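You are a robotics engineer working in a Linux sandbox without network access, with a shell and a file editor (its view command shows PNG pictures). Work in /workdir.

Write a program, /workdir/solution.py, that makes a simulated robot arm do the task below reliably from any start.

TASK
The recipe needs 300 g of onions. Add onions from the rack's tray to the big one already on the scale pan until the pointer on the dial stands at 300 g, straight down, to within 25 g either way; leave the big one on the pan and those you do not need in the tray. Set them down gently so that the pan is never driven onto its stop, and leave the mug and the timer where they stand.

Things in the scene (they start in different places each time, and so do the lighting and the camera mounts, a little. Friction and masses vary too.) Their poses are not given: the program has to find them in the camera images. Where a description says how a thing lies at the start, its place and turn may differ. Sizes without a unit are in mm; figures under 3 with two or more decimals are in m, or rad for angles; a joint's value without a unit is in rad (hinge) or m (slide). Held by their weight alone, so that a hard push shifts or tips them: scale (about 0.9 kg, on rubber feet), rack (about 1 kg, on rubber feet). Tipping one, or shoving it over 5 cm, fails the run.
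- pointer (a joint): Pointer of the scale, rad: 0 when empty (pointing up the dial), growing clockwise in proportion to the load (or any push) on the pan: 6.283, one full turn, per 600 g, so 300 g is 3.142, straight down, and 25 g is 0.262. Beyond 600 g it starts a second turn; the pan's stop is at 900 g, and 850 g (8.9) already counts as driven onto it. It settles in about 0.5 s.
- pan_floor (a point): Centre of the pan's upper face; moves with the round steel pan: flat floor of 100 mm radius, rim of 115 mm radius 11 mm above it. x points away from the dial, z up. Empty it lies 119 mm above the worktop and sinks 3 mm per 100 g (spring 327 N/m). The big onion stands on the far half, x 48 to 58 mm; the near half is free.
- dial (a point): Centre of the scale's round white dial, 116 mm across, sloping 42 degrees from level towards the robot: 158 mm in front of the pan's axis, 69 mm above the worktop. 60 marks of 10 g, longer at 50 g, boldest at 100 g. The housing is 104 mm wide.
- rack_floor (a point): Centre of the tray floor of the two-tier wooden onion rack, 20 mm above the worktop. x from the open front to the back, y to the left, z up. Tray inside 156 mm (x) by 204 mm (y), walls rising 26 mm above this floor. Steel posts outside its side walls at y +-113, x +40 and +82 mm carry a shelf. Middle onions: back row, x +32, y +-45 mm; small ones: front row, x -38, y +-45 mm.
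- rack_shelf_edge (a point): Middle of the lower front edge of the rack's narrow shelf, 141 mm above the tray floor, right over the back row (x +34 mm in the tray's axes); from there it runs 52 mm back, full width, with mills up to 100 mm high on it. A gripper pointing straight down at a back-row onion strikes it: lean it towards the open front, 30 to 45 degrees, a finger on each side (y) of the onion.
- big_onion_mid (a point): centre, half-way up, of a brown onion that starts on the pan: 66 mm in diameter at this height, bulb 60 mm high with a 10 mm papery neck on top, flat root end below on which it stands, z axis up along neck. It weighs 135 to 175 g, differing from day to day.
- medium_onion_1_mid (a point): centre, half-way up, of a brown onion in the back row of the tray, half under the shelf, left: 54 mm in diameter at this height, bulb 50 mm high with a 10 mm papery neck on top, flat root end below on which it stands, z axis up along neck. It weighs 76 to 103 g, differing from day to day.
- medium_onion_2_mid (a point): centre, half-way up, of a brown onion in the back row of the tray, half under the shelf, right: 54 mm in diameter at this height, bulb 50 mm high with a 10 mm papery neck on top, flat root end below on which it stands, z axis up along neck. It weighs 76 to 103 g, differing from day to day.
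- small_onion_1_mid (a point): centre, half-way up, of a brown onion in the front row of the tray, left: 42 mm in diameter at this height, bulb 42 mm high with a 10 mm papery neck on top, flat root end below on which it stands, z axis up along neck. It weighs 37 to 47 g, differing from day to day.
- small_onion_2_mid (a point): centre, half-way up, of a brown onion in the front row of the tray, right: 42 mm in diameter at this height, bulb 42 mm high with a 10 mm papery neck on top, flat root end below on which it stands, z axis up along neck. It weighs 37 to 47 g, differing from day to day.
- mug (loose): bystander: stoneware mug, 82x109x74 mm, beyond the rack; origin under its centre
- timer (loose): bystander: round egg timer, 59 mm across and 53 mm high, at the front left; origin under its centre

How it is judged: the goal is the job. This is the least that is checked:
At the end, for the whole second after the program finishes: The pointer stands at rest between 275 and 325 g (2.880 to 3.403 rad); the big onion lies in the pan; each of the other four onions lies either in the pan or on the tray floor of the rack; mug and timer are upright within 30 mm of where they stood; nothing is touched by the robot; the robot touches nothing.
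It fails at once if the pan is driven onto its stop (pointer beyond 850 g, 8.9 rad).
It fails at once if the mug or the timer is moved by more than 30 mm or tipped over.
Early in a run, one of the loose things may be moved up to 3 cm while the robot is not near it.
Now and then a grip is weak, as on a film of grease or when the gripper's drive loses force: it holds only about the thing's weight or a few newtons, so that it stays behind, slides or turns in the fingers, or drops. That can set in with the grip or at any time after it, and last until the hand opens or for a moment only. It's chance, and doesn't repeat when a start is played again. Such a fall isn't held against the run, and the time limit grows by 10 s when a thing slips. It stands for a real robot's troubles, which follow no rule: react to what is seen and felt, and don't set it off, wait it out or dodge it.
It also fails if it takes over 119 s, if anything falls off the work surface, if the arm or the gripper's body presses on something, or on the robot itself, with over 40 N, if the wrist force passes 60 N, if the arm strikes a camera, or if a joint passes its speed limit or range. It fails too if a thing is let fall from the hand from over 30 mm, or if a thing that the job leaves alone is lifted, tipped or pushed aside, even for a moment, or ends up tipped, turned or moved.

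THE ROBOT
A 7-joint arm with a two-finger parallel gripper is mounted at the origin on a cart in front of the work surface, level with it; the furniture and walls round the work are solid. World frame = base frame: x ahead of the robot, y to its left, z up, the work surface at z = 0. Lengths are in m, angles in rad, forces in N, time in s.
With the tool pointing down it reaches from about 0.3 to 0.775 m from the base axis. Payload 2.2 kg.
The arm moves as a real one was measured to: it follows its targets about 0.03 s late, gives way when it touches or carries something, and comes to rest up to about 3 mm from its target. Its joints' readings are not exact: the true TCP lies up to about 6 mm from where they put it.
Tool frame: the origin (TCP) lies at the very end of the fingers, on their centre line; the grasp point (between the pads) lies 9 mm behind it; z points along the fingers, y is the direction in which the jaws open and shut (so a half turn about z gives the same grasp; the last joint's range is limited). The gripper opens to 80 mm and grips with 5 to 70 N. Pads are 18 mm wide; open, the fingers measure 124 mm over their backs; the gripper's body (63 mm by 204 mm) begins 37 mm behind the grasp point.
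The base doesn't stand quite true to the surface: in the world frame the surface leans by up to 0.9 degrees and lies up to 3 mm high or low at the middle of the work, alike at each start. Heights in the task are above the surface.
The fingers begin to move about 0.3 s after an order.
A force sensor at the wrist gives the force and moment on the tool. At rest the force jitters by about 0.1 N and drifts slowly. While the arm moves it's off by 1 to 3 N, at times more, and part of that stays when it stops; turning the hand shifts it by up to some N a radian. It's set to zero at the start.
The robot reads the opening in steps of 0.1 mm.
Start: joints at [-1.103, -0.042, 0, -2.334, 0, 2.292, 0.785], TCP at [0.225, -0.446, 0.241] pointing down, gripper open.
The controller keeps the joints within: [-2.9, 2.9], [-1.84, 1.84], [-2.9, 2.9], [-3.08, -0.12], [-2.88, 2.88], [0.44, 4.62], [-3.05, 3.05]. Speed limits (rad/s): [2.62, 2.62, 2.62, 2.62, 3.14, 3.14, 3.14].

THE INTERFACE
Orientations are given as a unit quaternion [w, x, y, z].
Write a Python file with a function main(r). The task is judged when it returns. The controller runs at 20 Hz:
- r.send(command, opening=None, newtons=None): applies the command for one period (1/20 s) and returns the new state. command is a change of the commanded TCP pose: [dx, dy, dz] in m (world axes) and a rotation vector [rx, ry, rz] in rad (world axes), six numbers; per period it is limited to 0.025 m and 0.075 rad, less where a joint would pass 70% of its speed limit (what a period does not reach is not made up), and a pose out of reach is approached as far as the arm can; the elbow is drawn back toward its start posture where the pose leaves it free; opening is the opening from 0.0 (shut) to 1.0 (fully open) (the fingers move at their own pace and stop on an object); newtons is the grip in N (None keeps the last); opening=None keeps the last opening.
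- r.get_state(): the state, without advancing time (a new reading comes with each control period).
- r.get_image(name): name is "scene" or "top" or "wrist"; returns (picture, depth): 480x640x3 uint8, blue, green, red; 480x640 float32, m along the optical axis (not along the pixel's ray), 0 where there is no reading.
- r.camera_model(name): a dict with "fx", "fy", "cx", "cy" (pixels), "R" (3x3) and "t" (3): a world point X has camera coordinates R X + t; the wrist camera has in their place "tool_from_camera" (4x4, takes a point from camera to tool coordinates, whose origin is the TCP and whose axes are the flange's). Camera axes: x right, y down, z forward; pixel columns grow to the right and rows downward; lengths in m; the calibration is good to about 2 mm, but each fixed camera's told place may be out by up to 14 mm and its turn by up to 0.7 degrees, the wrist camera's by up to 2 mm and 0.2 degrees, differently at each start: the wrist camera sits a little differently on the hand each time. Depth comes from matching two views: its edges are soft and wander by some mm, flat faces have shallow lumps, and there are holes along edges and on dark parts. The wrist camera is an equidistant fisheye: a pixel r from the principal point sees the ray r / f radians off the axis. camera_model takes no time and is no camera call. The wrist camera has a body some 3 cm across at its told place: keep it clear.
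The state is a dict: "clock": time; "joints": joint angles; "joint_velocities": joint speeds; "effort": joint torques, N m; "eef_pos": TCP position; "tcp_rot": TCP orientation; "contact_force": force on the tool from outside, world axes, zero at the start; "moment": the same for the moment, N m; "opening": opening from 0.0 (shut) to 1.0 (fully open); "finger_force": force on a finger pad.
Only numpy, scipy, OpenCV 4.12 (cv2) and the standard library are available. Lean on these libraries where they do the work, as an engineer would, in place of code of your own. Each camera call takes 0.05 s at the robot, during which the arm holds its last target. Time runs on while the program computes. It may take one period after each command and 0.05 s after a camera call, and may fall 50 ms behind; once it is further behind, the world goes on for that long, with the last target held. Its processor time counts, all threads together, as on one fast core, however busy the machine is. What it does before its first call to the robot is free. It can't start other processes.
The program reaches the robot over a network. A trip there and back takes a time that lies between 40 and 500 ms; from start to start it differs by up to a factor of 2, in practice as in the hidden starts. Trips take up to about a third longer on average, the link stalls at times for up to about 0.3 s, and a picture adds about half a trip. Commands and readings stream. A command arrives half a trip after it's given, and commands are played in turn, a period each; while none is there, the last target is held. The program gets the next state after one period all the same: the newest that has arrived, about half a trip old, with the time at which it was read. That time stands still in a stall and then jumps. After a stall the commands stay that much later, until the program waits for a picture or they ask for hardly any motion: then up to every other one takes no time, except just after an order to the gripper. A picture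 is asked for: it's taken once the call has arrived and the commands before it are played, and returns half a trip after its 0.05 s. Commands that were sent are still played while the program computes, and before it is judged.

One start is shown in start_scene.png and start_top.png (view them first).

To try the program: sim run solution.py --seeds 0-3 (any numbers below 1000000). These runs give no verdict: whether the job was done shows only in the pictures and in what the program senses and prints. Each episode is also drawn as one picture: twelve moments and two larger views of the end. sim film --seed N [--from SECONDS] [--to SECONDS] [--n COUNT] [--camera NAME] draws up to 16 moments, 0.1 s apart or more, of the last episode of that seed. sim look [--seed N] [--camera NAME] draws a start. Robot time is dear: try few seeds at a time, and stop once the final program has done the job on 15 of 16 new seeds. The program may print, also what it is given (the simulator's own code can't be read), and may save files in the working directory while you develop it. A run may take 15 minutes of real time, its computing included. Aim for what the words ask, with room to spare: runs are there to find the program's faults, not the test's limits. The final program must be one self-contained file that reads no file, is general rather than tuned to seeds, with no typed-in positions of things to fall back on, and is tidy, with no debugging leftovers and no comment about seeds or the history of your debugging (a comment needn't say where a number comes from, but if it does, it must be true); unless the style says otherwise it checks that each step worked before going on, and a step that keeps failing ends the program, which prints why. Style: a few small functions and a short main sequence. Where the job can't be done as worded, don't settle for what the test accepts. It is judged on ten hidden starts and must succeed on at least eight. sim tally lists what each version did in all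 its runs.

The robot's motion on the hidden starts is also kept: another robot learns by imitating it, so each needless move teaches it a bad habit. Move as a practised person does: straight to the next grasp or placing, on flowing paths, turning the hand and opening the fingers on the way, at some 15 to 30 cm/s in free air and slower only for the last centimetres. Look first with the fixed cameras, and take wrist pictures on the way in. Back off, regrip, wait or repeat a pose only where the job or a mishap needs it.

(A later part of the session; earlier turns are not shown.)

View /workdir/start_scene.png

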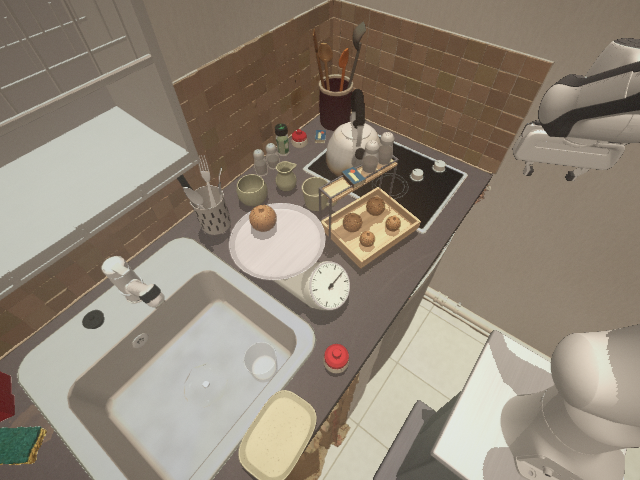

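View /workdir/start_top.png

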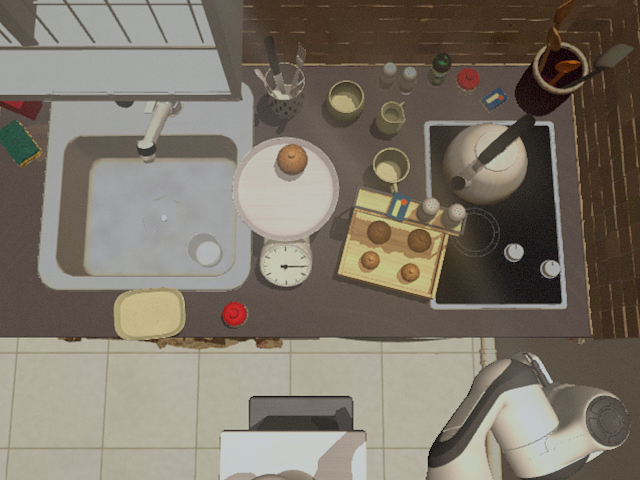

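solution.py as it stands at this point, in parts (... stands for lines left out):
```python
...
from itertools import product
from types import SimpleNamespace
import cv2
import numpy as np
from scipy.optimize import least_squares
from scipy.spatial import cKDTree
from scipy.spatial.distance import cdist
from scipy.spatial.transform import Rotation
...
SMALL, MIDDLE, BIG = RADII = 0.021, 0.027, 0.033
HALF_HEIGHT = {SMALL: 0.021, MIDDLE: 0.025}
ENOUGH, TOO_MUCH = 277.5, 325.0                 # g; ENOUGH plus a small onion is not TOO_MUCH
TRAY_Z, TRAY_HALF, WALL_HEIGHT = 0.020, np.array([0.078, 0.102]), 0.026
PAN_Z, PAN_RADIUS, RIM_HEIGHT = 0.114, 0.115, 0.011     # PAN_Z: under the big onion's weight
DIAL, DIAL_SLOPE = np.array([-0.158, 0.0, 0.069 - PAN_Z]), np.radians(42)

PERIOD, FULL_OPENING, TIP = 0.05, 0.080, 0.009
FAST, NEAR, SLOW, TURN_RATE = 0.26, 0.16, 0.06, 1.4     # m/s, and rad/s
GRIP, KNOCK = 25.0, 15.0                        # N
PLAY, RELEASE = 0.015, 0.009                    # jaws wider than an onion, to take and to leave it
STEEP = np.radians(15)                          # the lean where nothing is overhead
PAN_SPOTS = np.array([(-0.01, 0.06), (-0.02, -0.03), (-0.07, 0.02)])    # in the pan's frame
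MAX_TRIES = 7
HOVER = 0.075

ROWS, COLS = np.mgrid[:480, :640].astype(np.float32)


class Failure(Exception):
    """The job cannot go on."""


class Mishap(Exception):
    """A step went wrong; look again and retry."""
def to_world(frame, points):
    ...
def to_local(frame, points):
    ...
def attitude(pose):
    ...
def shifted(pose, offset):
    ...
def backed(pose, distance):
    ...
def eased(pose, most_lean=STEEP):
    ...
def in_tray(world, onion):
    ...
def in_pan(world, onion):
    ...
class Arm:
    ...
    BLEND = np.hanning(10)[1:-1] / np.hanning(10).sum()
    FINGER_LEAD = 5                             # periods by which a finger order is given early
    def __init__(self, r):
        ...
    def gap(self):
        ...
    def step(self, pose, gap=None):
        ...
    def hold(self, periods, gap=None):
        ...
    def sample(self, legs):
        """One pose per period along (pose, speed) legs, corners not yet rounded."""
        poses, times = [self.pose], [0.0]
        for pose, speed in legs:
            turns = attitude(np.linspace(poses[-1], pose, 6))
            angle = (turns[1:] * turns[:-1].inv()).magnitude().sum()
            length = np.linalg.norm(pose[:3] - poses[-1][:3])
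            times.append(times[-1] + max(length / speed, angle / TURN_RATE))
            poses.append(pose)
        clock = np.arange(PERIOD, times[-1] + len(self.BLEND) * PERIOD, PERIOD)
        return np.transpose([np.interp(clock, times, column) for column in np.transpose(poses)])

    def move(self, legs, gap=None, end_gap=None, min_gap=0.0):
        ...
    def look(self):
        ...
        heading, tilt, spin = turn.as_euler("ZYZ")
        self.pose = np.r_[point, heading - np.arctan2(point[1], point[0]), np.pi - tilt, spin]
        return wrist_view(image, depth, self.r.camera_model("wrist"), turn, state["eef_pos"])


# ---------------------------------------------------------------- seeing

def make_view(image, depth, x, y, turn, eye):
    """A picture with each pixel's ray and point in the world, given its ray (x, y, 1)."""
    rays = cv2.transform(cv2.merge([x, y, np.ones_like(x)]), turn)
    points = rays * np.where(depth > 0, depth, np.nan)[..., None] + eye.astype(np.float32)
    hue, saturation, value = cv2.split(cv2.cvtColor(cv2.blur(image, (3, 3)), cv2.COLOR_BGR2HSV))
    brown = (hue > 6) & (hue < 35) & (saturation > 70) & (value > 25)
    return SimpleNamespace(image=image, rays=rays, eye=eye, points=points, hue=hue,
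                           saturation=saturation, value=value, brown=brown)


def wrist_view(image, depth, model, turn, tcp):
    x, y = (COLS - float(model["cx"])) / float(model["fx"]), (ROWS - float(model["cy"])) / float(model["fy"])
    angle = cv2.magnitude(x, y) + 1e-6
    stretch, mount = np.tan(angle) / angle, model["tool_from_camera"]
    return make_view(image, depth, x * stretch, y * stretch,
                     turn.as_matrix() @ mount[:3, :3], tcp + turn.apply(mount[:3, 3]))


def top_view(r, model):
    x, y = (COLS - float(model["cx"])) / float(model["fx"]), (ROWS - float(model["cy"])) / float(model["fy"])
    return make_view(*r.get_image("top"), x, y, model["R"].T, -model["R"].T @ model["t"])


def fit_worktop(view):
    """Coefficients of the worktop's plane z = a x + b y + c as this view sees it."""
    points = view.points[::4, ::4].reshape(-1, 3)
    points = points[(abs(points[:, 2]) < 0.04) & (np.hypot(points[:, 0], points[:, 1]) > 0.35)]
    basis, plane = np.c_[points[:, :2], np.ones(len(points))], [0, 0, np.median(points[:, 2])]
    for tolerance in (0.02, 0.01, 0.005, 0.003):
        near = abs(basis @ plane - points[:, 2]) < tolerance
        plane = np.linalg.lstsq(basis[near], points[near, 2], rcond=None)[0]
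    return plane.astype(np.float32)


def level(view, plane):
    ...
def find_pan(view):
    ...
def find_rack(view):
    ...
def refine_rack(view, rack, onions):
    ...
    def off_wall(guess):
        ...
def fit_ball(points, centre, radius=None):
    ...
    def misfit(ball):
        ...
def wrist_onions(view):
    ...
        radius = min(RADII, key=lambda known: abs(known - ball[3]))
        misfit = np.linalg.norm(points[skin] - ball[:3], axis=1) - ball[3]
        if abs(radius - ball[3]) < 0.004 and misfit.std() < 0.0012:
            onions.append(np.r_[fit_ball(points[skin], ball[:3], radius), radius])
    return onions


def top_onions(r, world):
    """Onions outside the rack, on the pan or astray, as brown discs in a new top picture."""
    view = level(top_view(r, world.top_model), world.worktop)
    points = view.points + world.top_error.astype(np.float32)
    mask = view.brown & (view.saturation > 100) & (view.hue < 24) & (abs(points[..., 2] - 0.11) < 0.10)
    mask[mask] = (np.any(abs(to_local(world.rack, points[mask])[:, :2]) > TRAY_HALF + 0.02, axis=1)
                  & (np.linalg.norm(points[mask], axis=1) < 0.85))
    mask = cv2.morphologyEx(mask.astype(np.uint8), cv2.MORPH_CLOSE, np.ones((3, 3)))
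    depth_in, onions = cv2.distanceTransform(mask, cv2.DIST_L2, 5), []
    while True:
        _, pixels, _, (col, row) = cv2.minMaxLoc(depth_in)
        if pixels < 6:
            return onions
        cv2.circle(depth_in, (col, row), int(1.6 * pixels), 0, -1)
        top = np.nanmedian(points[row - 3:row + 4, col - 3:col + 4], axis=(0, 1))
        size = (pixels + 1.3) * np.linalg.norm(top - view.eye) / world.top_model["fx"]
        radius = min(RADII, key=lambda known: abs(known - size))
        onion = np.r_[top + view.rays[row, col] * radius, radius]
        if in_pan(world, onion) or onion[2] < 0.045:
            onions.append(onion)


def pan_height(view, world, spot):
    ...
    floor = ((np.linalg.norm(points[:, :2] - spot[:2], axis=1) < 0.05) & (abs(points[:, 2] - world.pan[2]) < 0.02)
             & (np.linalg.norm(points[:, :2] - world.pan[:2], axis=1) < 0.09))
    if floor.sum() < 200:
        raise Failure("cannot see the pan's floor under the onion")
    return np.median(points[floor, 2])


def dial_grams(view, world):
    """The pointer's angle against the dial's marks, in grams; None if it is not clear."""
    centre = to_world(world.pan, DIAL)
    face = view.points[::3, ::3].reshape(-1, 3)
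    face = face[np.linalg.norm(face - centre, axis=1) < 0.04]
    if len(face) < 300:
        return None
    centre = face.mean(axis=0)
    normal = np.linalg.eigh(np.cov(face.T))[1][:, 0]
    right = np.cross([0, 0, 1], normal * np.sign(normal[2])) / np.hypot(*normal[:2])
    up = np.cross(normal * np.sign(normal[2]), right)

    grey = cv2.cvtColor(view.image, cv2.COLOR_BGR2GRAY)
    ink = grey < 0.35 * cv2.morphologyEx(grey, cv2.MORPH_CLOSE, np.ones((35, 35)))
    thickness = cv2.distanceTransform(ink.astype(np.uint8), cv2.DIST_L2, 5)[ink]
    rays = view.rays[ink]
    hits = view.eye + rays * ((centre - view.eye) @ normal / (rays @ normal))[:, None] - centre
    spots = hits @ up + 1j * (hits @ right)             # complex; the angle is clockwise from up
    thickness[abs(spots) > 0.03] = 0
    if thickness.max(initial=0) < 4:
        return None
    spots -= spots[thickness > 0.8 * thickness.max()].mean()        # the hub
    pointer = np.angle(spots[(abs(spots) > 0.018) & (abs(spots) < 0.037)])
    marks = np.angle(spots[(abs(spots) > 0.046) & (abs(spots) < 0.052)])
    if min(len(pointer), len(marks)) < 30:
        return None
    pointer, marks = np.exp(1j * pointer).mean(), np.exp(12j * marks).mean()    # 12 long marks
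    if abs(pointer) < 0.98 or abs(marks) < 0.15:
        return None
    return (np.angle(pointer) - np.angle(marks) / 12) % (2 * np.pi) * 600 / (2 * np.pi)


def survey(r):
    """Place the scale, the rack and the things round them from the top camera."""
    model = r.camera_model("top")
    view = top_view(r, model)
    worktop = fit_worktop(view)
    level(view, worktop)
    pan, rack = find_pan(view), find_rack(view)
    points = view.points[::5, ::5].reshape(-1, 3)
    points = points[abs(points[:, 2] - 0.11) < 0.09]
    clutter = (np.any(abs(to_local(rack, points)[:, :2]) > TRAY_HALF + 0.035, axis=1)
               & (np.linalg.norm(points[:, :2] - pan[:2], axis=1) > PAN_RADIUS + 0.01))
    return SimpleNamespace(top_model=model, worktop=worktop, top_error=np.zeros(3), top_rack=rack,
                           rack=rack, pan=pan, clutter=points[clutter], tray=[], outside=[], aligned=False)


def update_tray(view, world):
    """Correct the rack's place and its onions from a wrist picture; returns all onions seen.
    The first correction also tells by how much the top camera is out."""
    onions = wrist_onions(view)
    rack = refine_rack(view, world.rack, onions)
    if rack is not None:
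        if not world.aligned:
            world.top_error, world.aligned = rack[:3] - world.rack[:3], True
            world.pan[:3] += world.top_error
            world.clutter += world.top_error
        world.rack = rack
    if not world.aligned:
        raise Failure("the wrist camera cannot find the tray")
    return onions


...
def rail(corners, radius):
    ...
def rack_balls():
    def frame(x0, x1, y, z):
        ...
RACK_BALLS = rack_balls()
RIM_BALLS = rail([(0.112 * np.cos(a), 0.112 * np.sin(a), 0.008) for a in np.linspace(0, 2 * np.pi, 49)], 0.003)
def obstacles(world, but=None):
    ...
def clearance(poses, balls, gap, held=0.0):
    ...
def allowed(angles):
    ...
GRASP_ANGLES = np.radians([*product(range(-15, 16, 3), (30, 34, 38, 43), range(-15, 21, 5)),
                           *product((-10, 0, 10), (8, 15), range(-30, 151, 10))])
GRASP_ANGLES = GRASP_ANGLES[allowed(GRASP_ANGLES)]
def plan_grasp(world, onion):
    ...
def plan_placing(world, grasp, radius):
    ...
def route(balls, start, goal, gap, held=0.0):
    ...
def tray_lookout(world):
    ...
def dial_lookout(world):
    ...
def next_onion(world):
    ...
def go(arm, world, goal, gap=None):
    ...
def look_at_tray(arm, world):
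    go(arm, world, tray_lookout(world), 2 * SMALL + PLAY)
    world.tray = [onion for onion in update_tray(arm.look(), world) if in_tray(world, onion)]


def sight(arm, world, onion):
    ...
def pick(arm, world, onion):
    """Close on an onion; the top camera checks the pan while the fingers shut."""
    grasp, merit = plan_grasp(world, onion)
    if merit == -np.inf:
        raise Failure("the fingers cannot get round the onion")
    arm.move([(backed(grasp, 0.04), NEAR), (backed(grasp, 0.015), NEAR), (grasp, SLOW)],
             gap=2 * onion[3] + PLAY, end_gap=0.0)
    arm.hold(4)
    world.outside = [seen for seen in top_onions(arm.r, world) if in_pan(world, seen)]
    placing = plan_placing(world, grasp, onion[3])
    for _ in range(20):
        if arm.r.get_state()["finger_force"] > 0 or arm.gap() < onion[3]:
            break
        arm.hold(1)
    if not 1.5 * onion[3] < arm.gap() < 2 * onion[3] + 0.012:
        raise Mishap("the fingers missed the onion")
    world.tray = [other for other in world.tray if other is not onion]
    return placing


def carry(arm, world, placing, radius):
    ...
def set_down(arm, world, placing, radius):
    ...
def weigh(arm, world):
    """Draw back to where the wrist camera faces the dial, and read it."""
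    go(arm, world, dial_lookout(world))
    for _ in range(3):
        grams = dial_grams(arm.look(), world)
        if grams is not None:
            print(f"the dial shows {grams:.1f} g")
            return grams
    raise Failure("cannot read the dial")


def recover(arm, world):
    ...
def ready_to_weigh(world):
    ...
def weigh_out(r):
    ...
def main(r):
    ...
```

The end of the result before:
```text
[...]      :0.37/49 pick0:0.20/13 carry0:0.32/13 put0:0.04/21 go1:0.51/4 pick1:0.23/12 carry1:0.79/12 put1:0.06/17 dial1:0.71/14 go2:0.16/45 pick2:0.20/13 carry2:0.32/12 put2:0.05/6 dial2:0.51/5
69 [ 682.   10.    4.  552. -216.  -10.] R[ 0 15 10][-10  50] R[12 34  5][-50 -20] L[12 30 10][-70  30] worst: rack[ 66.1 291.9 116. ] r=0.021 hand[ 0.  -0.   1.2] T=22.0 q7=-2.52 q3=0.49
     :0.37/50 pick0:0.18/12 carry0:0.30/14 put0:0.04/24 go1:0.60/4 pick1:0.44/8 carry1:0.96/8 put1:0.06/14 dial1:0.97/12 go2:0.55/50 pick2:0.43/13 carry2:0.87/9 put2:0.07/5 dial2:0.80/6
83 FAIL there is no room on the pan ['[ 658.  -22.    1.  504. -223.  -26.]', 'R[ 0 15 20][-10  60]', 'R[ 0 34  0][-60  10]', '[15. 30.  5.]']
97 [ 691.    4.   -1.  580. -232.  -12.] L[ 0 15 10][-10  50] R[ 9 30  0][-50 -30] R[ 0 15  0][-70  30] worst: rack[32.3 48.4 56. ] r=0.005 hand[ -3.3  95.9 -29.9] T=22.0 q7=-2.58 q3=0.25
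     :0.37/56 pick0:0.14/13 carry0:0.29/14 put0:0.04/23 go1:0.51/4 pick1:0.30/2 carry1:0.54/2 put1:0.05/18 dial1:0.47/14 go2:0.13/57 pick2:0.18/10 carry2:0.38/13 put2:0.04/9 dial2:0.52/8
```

```bash
cd /workdir; python3 - <<'E'
s=open('solution.py').read()
s=s.replace('''            times.append(times[-1] + max(length / speed, angle / TURN_RATE))''','''            sway = abs(np.sin(pose[3]) * np.sin(pose[4]) - np.sin(poses[-1][3]) * np.sin(poses[-1][4]))
            times.append(times[-1] + max(length / speed, angle / TURN_RATE, sway / SWAY_RATE))''')
s=s.replace("GRIP, KNOCK","SWAY_RATE = 0.28                                # rad/s of slant across the arm's plane\nGRIP, KNOCK",1)
open('solution.py','w').write(s)
E
cat > tail.py <<'E'

import pickle,time
np.set_printoptions(linewidth=200,suppress=True,precision=1)
_main=main;LOG=dict(states=[],pics=[],marks=[])
class Spy:
    def __init__(s,r):s.r=r
    def __getattr__(s,n):return getattr(s.r,n)
    def send(s,*a):
        st=s.r.send(*a);LOG['states'].append((a,st));return st
    def get_image(s,n):
        o=s.r.get_image(n);LOG['pics'].append((n,o,s.r.get_state(),s.r.camera_model(n)));return o
def wrap(name,show):
    f=globals()[name]
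    def g(*a):
        n=len(LOG['states']);t0=RR.get_state()['clock'];o=f(*a);F=np.array([x[1]['contact_force'] for x in LOG['states'][n:]] or [np.zeros(3)])
        print(f"{t0:5.2f}-{RR.get_state()['clock']:5.2f} {name} dF={np.linalg.norm(F-F[0],axis=1).max():.1f}",show(o,*a));return o
    globals()[name]=g
P=lambda p:np.r_[p[:3]*1e3,np.degrees(p[3:])].round().astype(int)
wrap('survey',lambda w,r:(P(w.pan),P(w.rack)))
wrap('update_tray',lambda o,v,w:(P(w.rack),[(np.r_[to_local(w.rack,x),x[3]]*1e3).round().astype(int).tolist() for x in o]))
wrap('top_onions',lambda o,r,w:[(np.r_[to_local(w.pan,x),x[3]]*1e3).round().astype(int).tolist() for x in o])
wrap('pick',lambda o,a,w,on:(P(a.pose),'room',round(1e3*clearance(a.pose[None],obstacles(w,on),2*on[3]+PLAY)[0],1),'gap',round(a.gap()*1e3,1),'ff',round(RR.get_state()['finger_force'],1),'to',P(np.r_[to_local(w.pan,o),o[3:]])))
wrap('carry',lambda o,a,*k:('gap',round(a.gap()*1e3,1)))
wrap('set_down',lambda o,a,w,pl,rad:('panz',round(w.pan[2]*1e3,1),'grasp above floor',round((a.pose[2]-w.pan[2])*1e3,1)))
wrap('dial_grams',lambda o,*k:o)
_look=Arm.look
def look(s):
    p=s.pose;v=_look(s);d=s.pose-p
    if abs(d[:3]).max()>.0025 or abs(d[3:]).max()>.02:print('   drift',P(d),RR.get_state()['joints'])
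    return v
Arm.look=look
def main(r):
    global RR;RR=r
    try:_main(Spy(r))
    finally:
        q=np.array([x[1]['joints'] for x in LOG['states']]);print('q7min %.2f q3max %.2f'%(q[:,6].min(),abs(q[:,2]).max()),'id',int(abs(r.camera_model('top')['t'][0])*1e6))
        pickle.dump(LOG,open(f"data/run_{int(abs(r.camera_model('top')['t'][0])*1e6)}.pkl",'wb'))
E
cat solution.py tail.py > dev.py; sim run dev.py --seeds 0-1
```

```text
seed 0: ran (21.73 s, 0.31 s of it while the program computed)
  peaks (forces smoothed over 0.04 s; joint_speed as a share of its limit): {'wrist_N': 3.05, 'joint_speed': 0.64}
  printed:
     0.00- 0.26 survey dF=0.0 (array([706,  30, 114,  -3]), array([ 523, -228,   20,  -12]))
     3.74- 3.79 update_tray dF=0.0 (array([ 517, -226,   31,  -12]), [[38, 40, 23, 27], [38, -45, 25, 27], [-35, -47, 22, 21], [-42, 41, 20, 21]])
     5.10- 5.47 top_onions dF=0.0 [[53, 13, 29, 33]]
     3.79- 5.47 pick dF=2.3 (array([ 472, -264,   57,    0,   15,   10]), 'room', np.float32(13.0), 'gap', 40.3, 'ff', 25.0, 'to', array([-10,  50,  24,   0,  15,  10]))
     5.47- 8.11 carry dF=3.5 ('gap', 40.3)
     8.11- 9.62 set_down dF=1.9 ('panz', np.float64(120.1), 'grasp above floor', np.float64(25.0))
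    12.64-12.64 update_tray dF=0.0 (array([ 520, -223,   34,  -12]), [[37, 39, 23, 27], [37, -47, 25, 27], [-43, 39, 20, 21]])
    14.02-14.44 top_onions dF=0.0 [[52, 13, 31, 33], [-11, 53, 22, 21]]
    12.64-14.44 pick dF=1.7 (array([ 544, -276,   62,    9,   34,    0]), 'room', np.float32(6.7), 'gap', 52.4, 'ff', 25.0, 'to', array([-20, -30,  28,   0,  34,   0]))
    14.44-17.31 carry dF=4.8 ('gap', 52.4)
    17.31-18.76 set_down dF=1.9 ('panz', np.float64(122.0), 'grasp above floor', np.float64(30.2))
    20.26-20.26 dial_grams dF=0.0 298.6011965309825
    the dial shows 298.6 g
    done
    q7min -2.61 q3max 0.23 id 38352
seed 1: ran (32.22 s, 0.28 s of it while the program computed)
  peaks (forces smoothed over 0.04 s; joint_speed as a share of its limit): {'wrist_N': 3.42, 'joint_speed': 0.64}
  printed:
     0.00- 0.38 survey dF=0.0 (array([654,  24, 114,   3]), array([ 525, -205,   20,  -20]))
     4.12- 4.12 update_tray dF=0.0 (array([ 534, -224,   29,  -21]), [[30, -46, 26, 27], [-30, -44, 22, 21], [-33, 42, 21, 21], [32, 47, 24, 27]])
     5.58- 6.15 top_onions dF=0.0 [[54, -16, 26, 33], [-195, -673, -103, 21]]
     4.12- 6.15 pick dF=2.5 (array([ 489, -254,   55,   10,    8,    0]), 'room', np.float32(13.4), 'gap', 40.3, 'ff', 25.0, 'to', array([-10,  60,  24, -40,   8,   0]))
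     6.15- 8.87 carry dF=3.8 ('gap', 40.3)
     8.87-10.54 set_down dF=1.7 ('panz', np.float64(119.2), 'grasp above floor', np.float64(24.3))
    13.53-13.53 update_tray dF=0.0 (array([ 537, -224,   32,  -21]), [[29, -47, 25, 27], [31, 46, 24, 27], [-34, 42, 20, 21]])
    14.72-15.31 top_onions dF=0.0 [[52, -18, 30, 33], [-13, 62, 22, 21], [-198, -673, -89, 21]]
    13.53-15.31 pick dF=2.9 (array([ 545, -278,   61,    3,   30,    0]), 'room', np.float32(7.8), 'gap', 52.2, 'ff', 25.0, 'to', array([-20, -20,  28,   0,  30,   0]))
    15.31-17.60 carry dF=4.5 ('gap', 52.2)
    17.60-19.24 set_down dF=2.0 ('panz', np.float64(123.7), 'grasp above floor', np.float64(30.8))
    20.93-20.93 dial_grams dF=0.0 269.28578277905547
    the dial shows 269.3 g
    22.64-22.64 update_tray dF=0.0 (array([ 536, -222,   30,  -21]), [[31, 46, 23, 27], [-34, 42, 20, 21], [-53, 35, -33, 33], [-53, 76, -34, 33]])
    23.94-24.55 top_onions dF=0.0 [[54, -18, 21, 33], [-24, -21, 16, 27], [-207, -675, -86, 27], [-13, 60, 17, 21]]
    22.64-24.55 pick dF=2.6 (array([ 519, -170,   54,    0,   15,   10]), 'room', np.float32(13.3), 'gap', 40.3, 'ff', 25.0, 'to', array([-70,  20,  24,   0,  15,  10]))
    24.55-26.28 carry dF=4.9 ('gap', 40.3)
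    26.28-28.02 set_down dF=1.6 ('panz', np.float64(116.2), 'grasp above floor', np.float64(25.2))
    29.61-29.61 dial_grams dF=0.0 None
    30.17-30.17 dial_grams dF=0.0 None
    30.68-30.68 dial_grams dF=0.0 None
    stopped: cannot read the dial
    q7min -2.50 q3max 0.18 id 40188
seed 0 drawn, picture: /workdir/pics/film_17_0.png
seed 1 drawn, picture: /workdir/pics/film_17_1.png
2 run
```

View /workdir/pics/film_17_1.png

```bash
cd /workdir; cat > pv.py <<'E'
import pickle,sys,cv2,numpy as np
L=pickle.load(open(f'data/run_{sys.argv[1]}.pkl','rb'))
ims=[p[1][0].copy() for p in L['pics']]
for im,p in zip(ims,L['pics']):cv2.putText(im,f"{p[2]['clock']:.1f}",(5,25),0,.8,(0,255,0),2)
ims+=[np.zeros_like(ims[0])]*(-len(ims)%4)
cv2.imwrite('v.png',cv2.resize(np.vstack([np.hstack(ims[i:i+4]) for i in range(0,len(ims),4)]),None,fx=.75,fy=.75,interpolation=cv2.INTER_AREA))
E
python3 pv.py 40188
```

View /workdir/v.png

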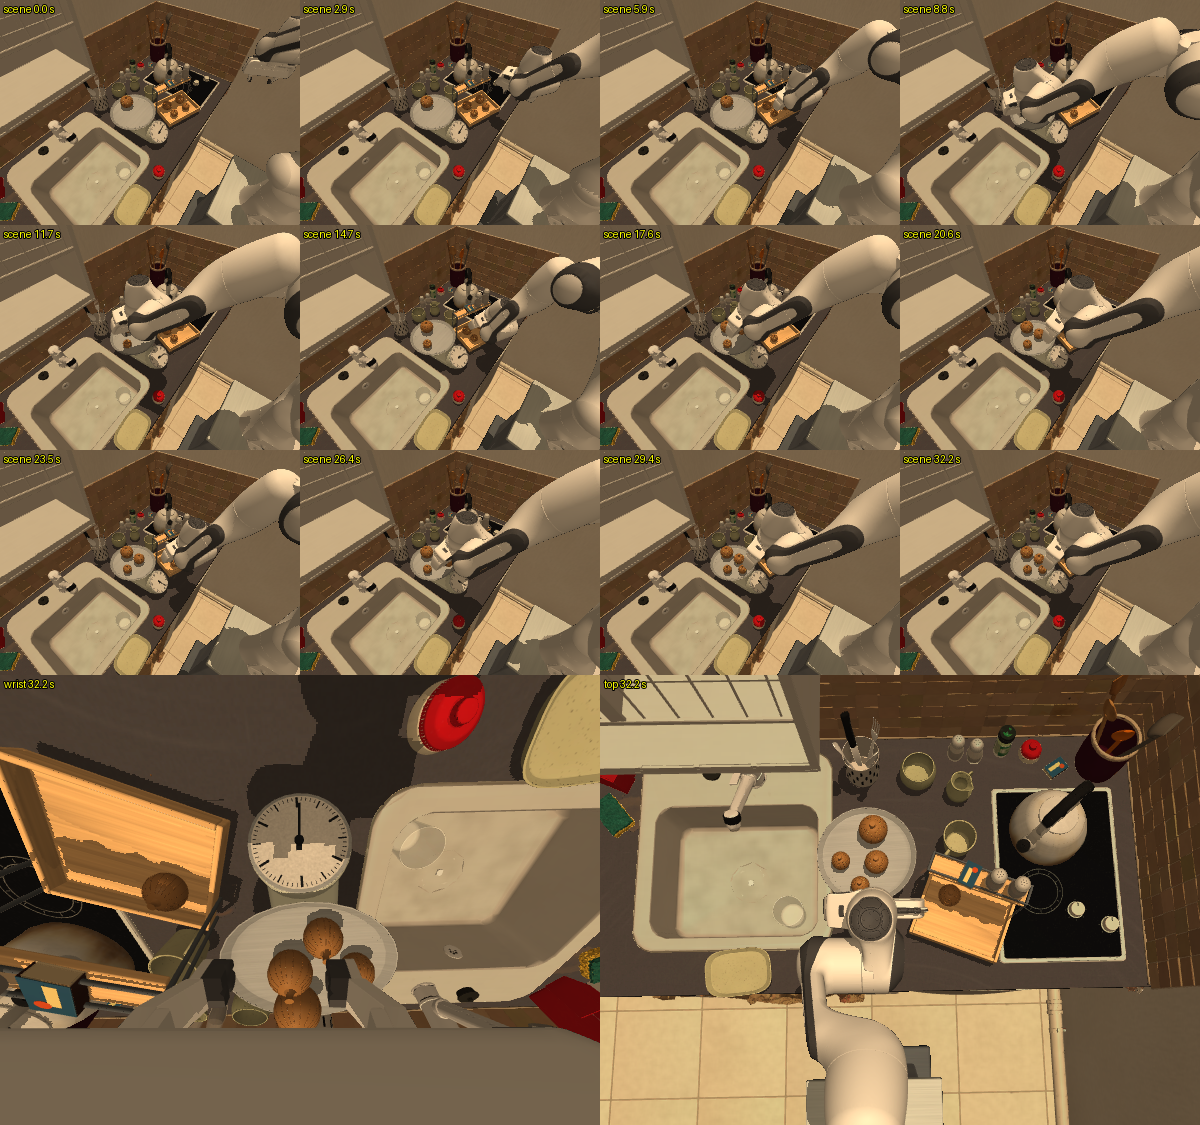

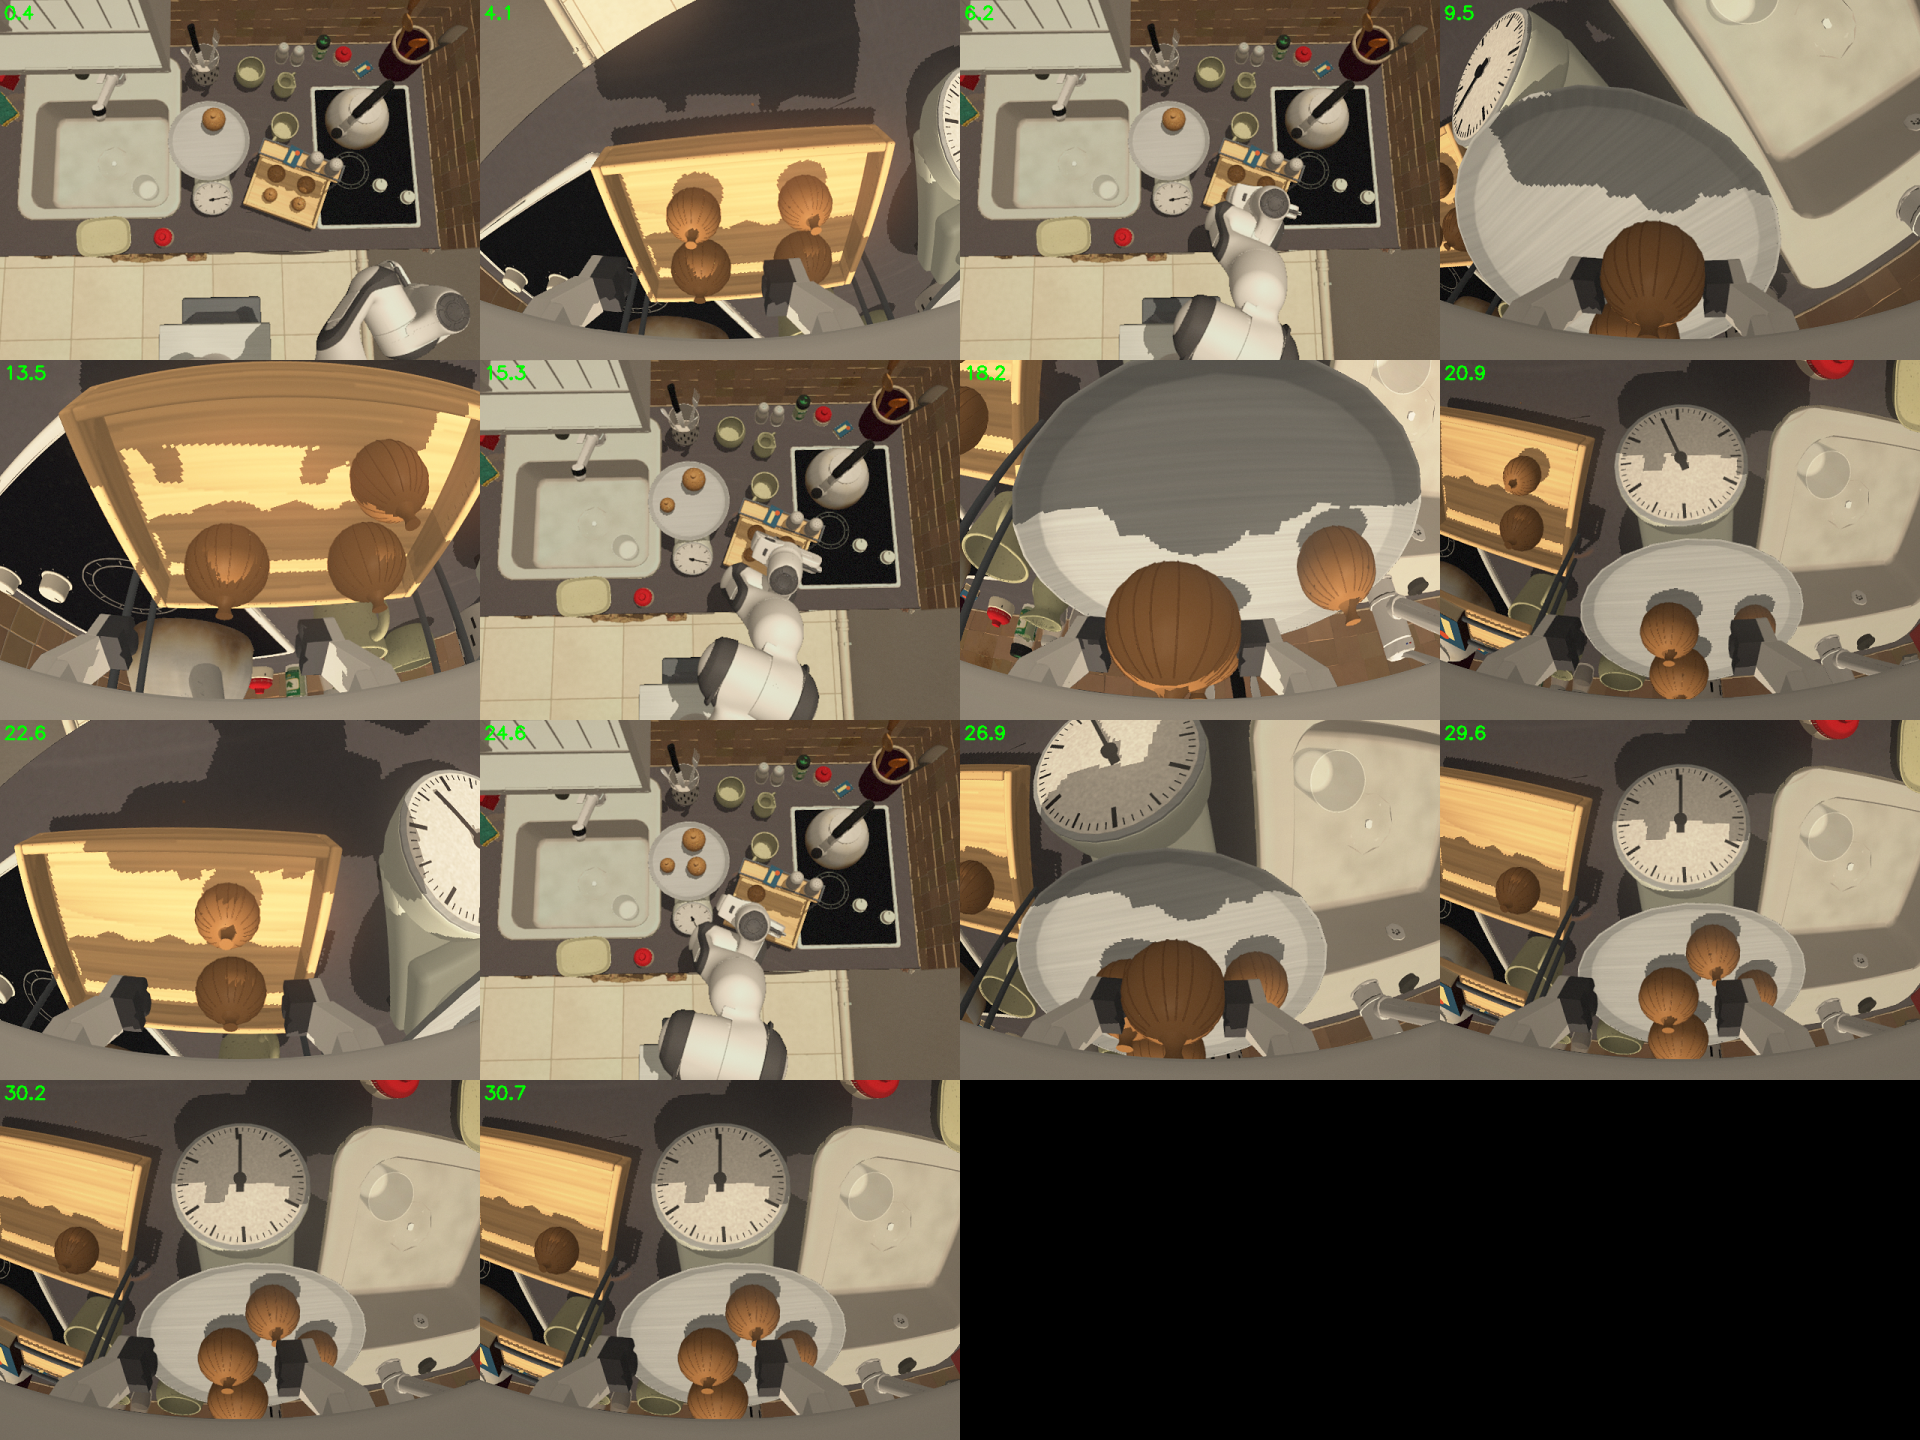

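```bash
cd /workdir; python3 - <<'E'
s=open('solution.py').read()
a=s.index("def dial_grams");b=s.index("def survey")
s=s[:a]+'''def dial_picture(view, world):
    """The dial's face seen square on, top up, at 0.5 mm a pixel; None if it is not in view."""
    face = view.points[::3, ::3].reshape(-1, 3).astype(float)
    face = face[np.linalg.norm(face - to_world(world.pan, DIAL), axis=1) < 0.04]
    if len(face) < 300:
        return None
    centre, normal = face.mean(axis=0), np.linalg.eigh(np.cov(face.T))[1][:, 0]
    normal *= np.sign(normal[2])
    right = np.cross([0, 0, 1], normal) / np.hypot(*normal[:2])
    down, across = np.mgrid[-150:151, -150:151, ][..., None] * 0.0005
    cols, rows = view.project(centre + across * right + down * np.cross(right, normal))
    return cv2.remap(cv2.cvtColor(view.image, cv2.COLOR_BGR2GRAY), cols, rows, cv2.INTER_LINEAR).astype(np.float32)


def dial_grams(view, world):
    """The pointer's angle against the dial's marks, in grams; None if it is not clear."""
    face = dial_picture(view, world)
    if face is None:
        return None

    def ink(width):     # darkness of what is narrower than `width` pixels, alike in light and shade
        paper = cv2.morphologyEx(face, cv2.MORPH_CLOSE, np.ones((width, width)))
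        return np.clip(0.8 - face / (paper + 1), 0, 0.4) / 0.4

    shade = cv2.GaussianBlur(face, (0, 0), 5)[110:191, 110:191]
    blob = shade < 0.7 * shade.min() + 0.3 * np.percentile(shade, 5)
    hub = np.argwhere(blob).mean(axis=0)[::-1] + 110
    polar = cv2.warpPolar(ink(11), (110, 720), hub, 110, cv2.INTER_LINEAR)
    turn = np.radians(np.arange(720) / 2 + 90)              # clockwise from the top
    pointer, marks = polar[:, 30:76].mean(axis=1), polar[:, 84:96].mean(axis=1)
    near = np.cos(turn - turn[pointer.argmax()]) > np.cos(0.1)
    angle = np.angle(pointer[near] @ np.exp(1j * turn[near]))
    clear = np.cos(turn - angle) < np.cos(0.15)
    zero = marks[clear] @ np.exp(12j * turn[clear]) / marks[clear].sum()    # twelve long marks
    DBG.append((face,ink(11),polar,hub,pointer.max(),abs(zero),np.degrees(np.angle(zero))/12))
    if pointer.max() < 0.7 or abs(zero) < 0.4:
        return None
    return (angle - np.angle(zero) / 12) % (2 * np.pi) * 600 / (2 * np.pi)

DBG=[]

'''+s[b:]
a=s.index("def wrist_view");b=s.index("def top_view")
s=s[:a]+'''def wrist_view(image, depth, model, turn, tcp):
    """The view through the wrist camera's fisheye lens."""
    mount = model["tool_from_camera"]
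    axes, eye = turn.as_matrix() @ mount[:3, :3], tcp + turn.apply(mount[:3, 3])

    def project(points):
        x, y, z = np.moveaxis((points - eye) @ axes, -1, 0)
        scale = np.arctan2(np.hypot(x, y), z) / np.hypot(x, y)
        return np.float32([model["cx"] + model["fx"] * scale * x, model["cy"] + model["fy"] * scale * y])

    x, y = pixel_offsets(model)
    angle = cv2.magnitude(x, y) + 1e-6
    view = make_view(image, depth, x * np.tan(angle) / angle, y * np.tan(angle) / angle, axes, eye)
    view.project = project
    return view


'''+s[b:]
a=s.index("def top_view");b=s.index("def fit_worktop")
s=s[:a]+'''def top_view(r, model):
    return make_view(*r.get_image("top"), *pixel_offsets(model), model["R"].T, -model["R"].T @ model["t"])


'''+s[b:]
s=s.replace("def make_view(",'''def pixel_offsets(model):
    rows, cols = np.mgrid[:480, :640]
    return np.float32([(cols - model["cx"]) / model["fx"], (rows - model["cy"]) / model["fy"]])


def make_view(''').replace("ROWS, COLS = np.mgrid[:480, :640].astype(np.float32)\n\n","")
open('solution.py','w').write(s)
E
cat > td.py <<'E'
import pickle,glob,numpy as np,solution as S,cv2,sys
from scipy.spatial.transform import Rotation
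def views(f):
    L=pickle.load(open(f,'rb'));P=L['pics']
    class R:
        def get_image(s,n):return P[0][1]
        def camera_model(s,n):return P[0][3]
    w=S.survey(R())
    for n,im,s,m in P:
        if n=='wrist':
            v=S.wrist_view(*im,m,Rotation.from_quat(s['tcp_rot'],scalar_first=True),s['eef_pos'])
            if not w.aligned:S.update_tray(v,w)
            yield w,v,s
if __name__=='__main__':
  out=[]
  for f in sorted(glob.glob('data/run_*.pkl')):
    for w,v,s in views(f):
        if np.linalg.norm(s['eef_pos']-S.dial_lookout(w)[:3])<.025:
            g=S.dial_grams(v,w);face,ink,polar,hub,*rest=S.DBG[-1];print(f,round(s['clock'],1),g,hub.round(1),np.round(rest,2))
            a=cv2.cvtColor(np.hstack([face,ink*255,cv2.resize(polar*255,(110,301),interpolation=cv2.INTER_AREA)]).astype('u1'),cv2.COLOR_GRAY2BGR);cv2.circle(a,tuple(hub.round().astype(int)),2,(0,0,255),-1)
            cv2.putText(a,str(g and round(g,1)),(5,20),0,.7,(0,255,0),2);out.append(a)
  out=out[-18:];out+=[out[0]*0]*(-len(out)%3)
  cv2.imwrite('v.png',np.vstack([np.hstack(out[i:i+3]) for i in range(0,len(out),3)]))
E
python3 td.py
```

View /workdir/v.png

```text
data/run_38352.pkl 20.3 297.9677296268408 [132.5 162.5] [ 1.    0.66 -1.37]
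data/run_40188.pkl 20.9 267.2274938799453 [147.8 158.7] [ 1.    0.76 -1.67]
data/run_40188.pkl 29.6 306.82197490233284 [146.6 158.7] [ 1.    0.71 -1.57]
data/run_40188.pkl 30.2 306.42516407014455 [147.3 157.4] [ 1.    0.74 -1.56]
data/run_40188.pkl 30.7 306.42255569620215 [147.3 157.2] [ 1.    0.75 -1.63]
```

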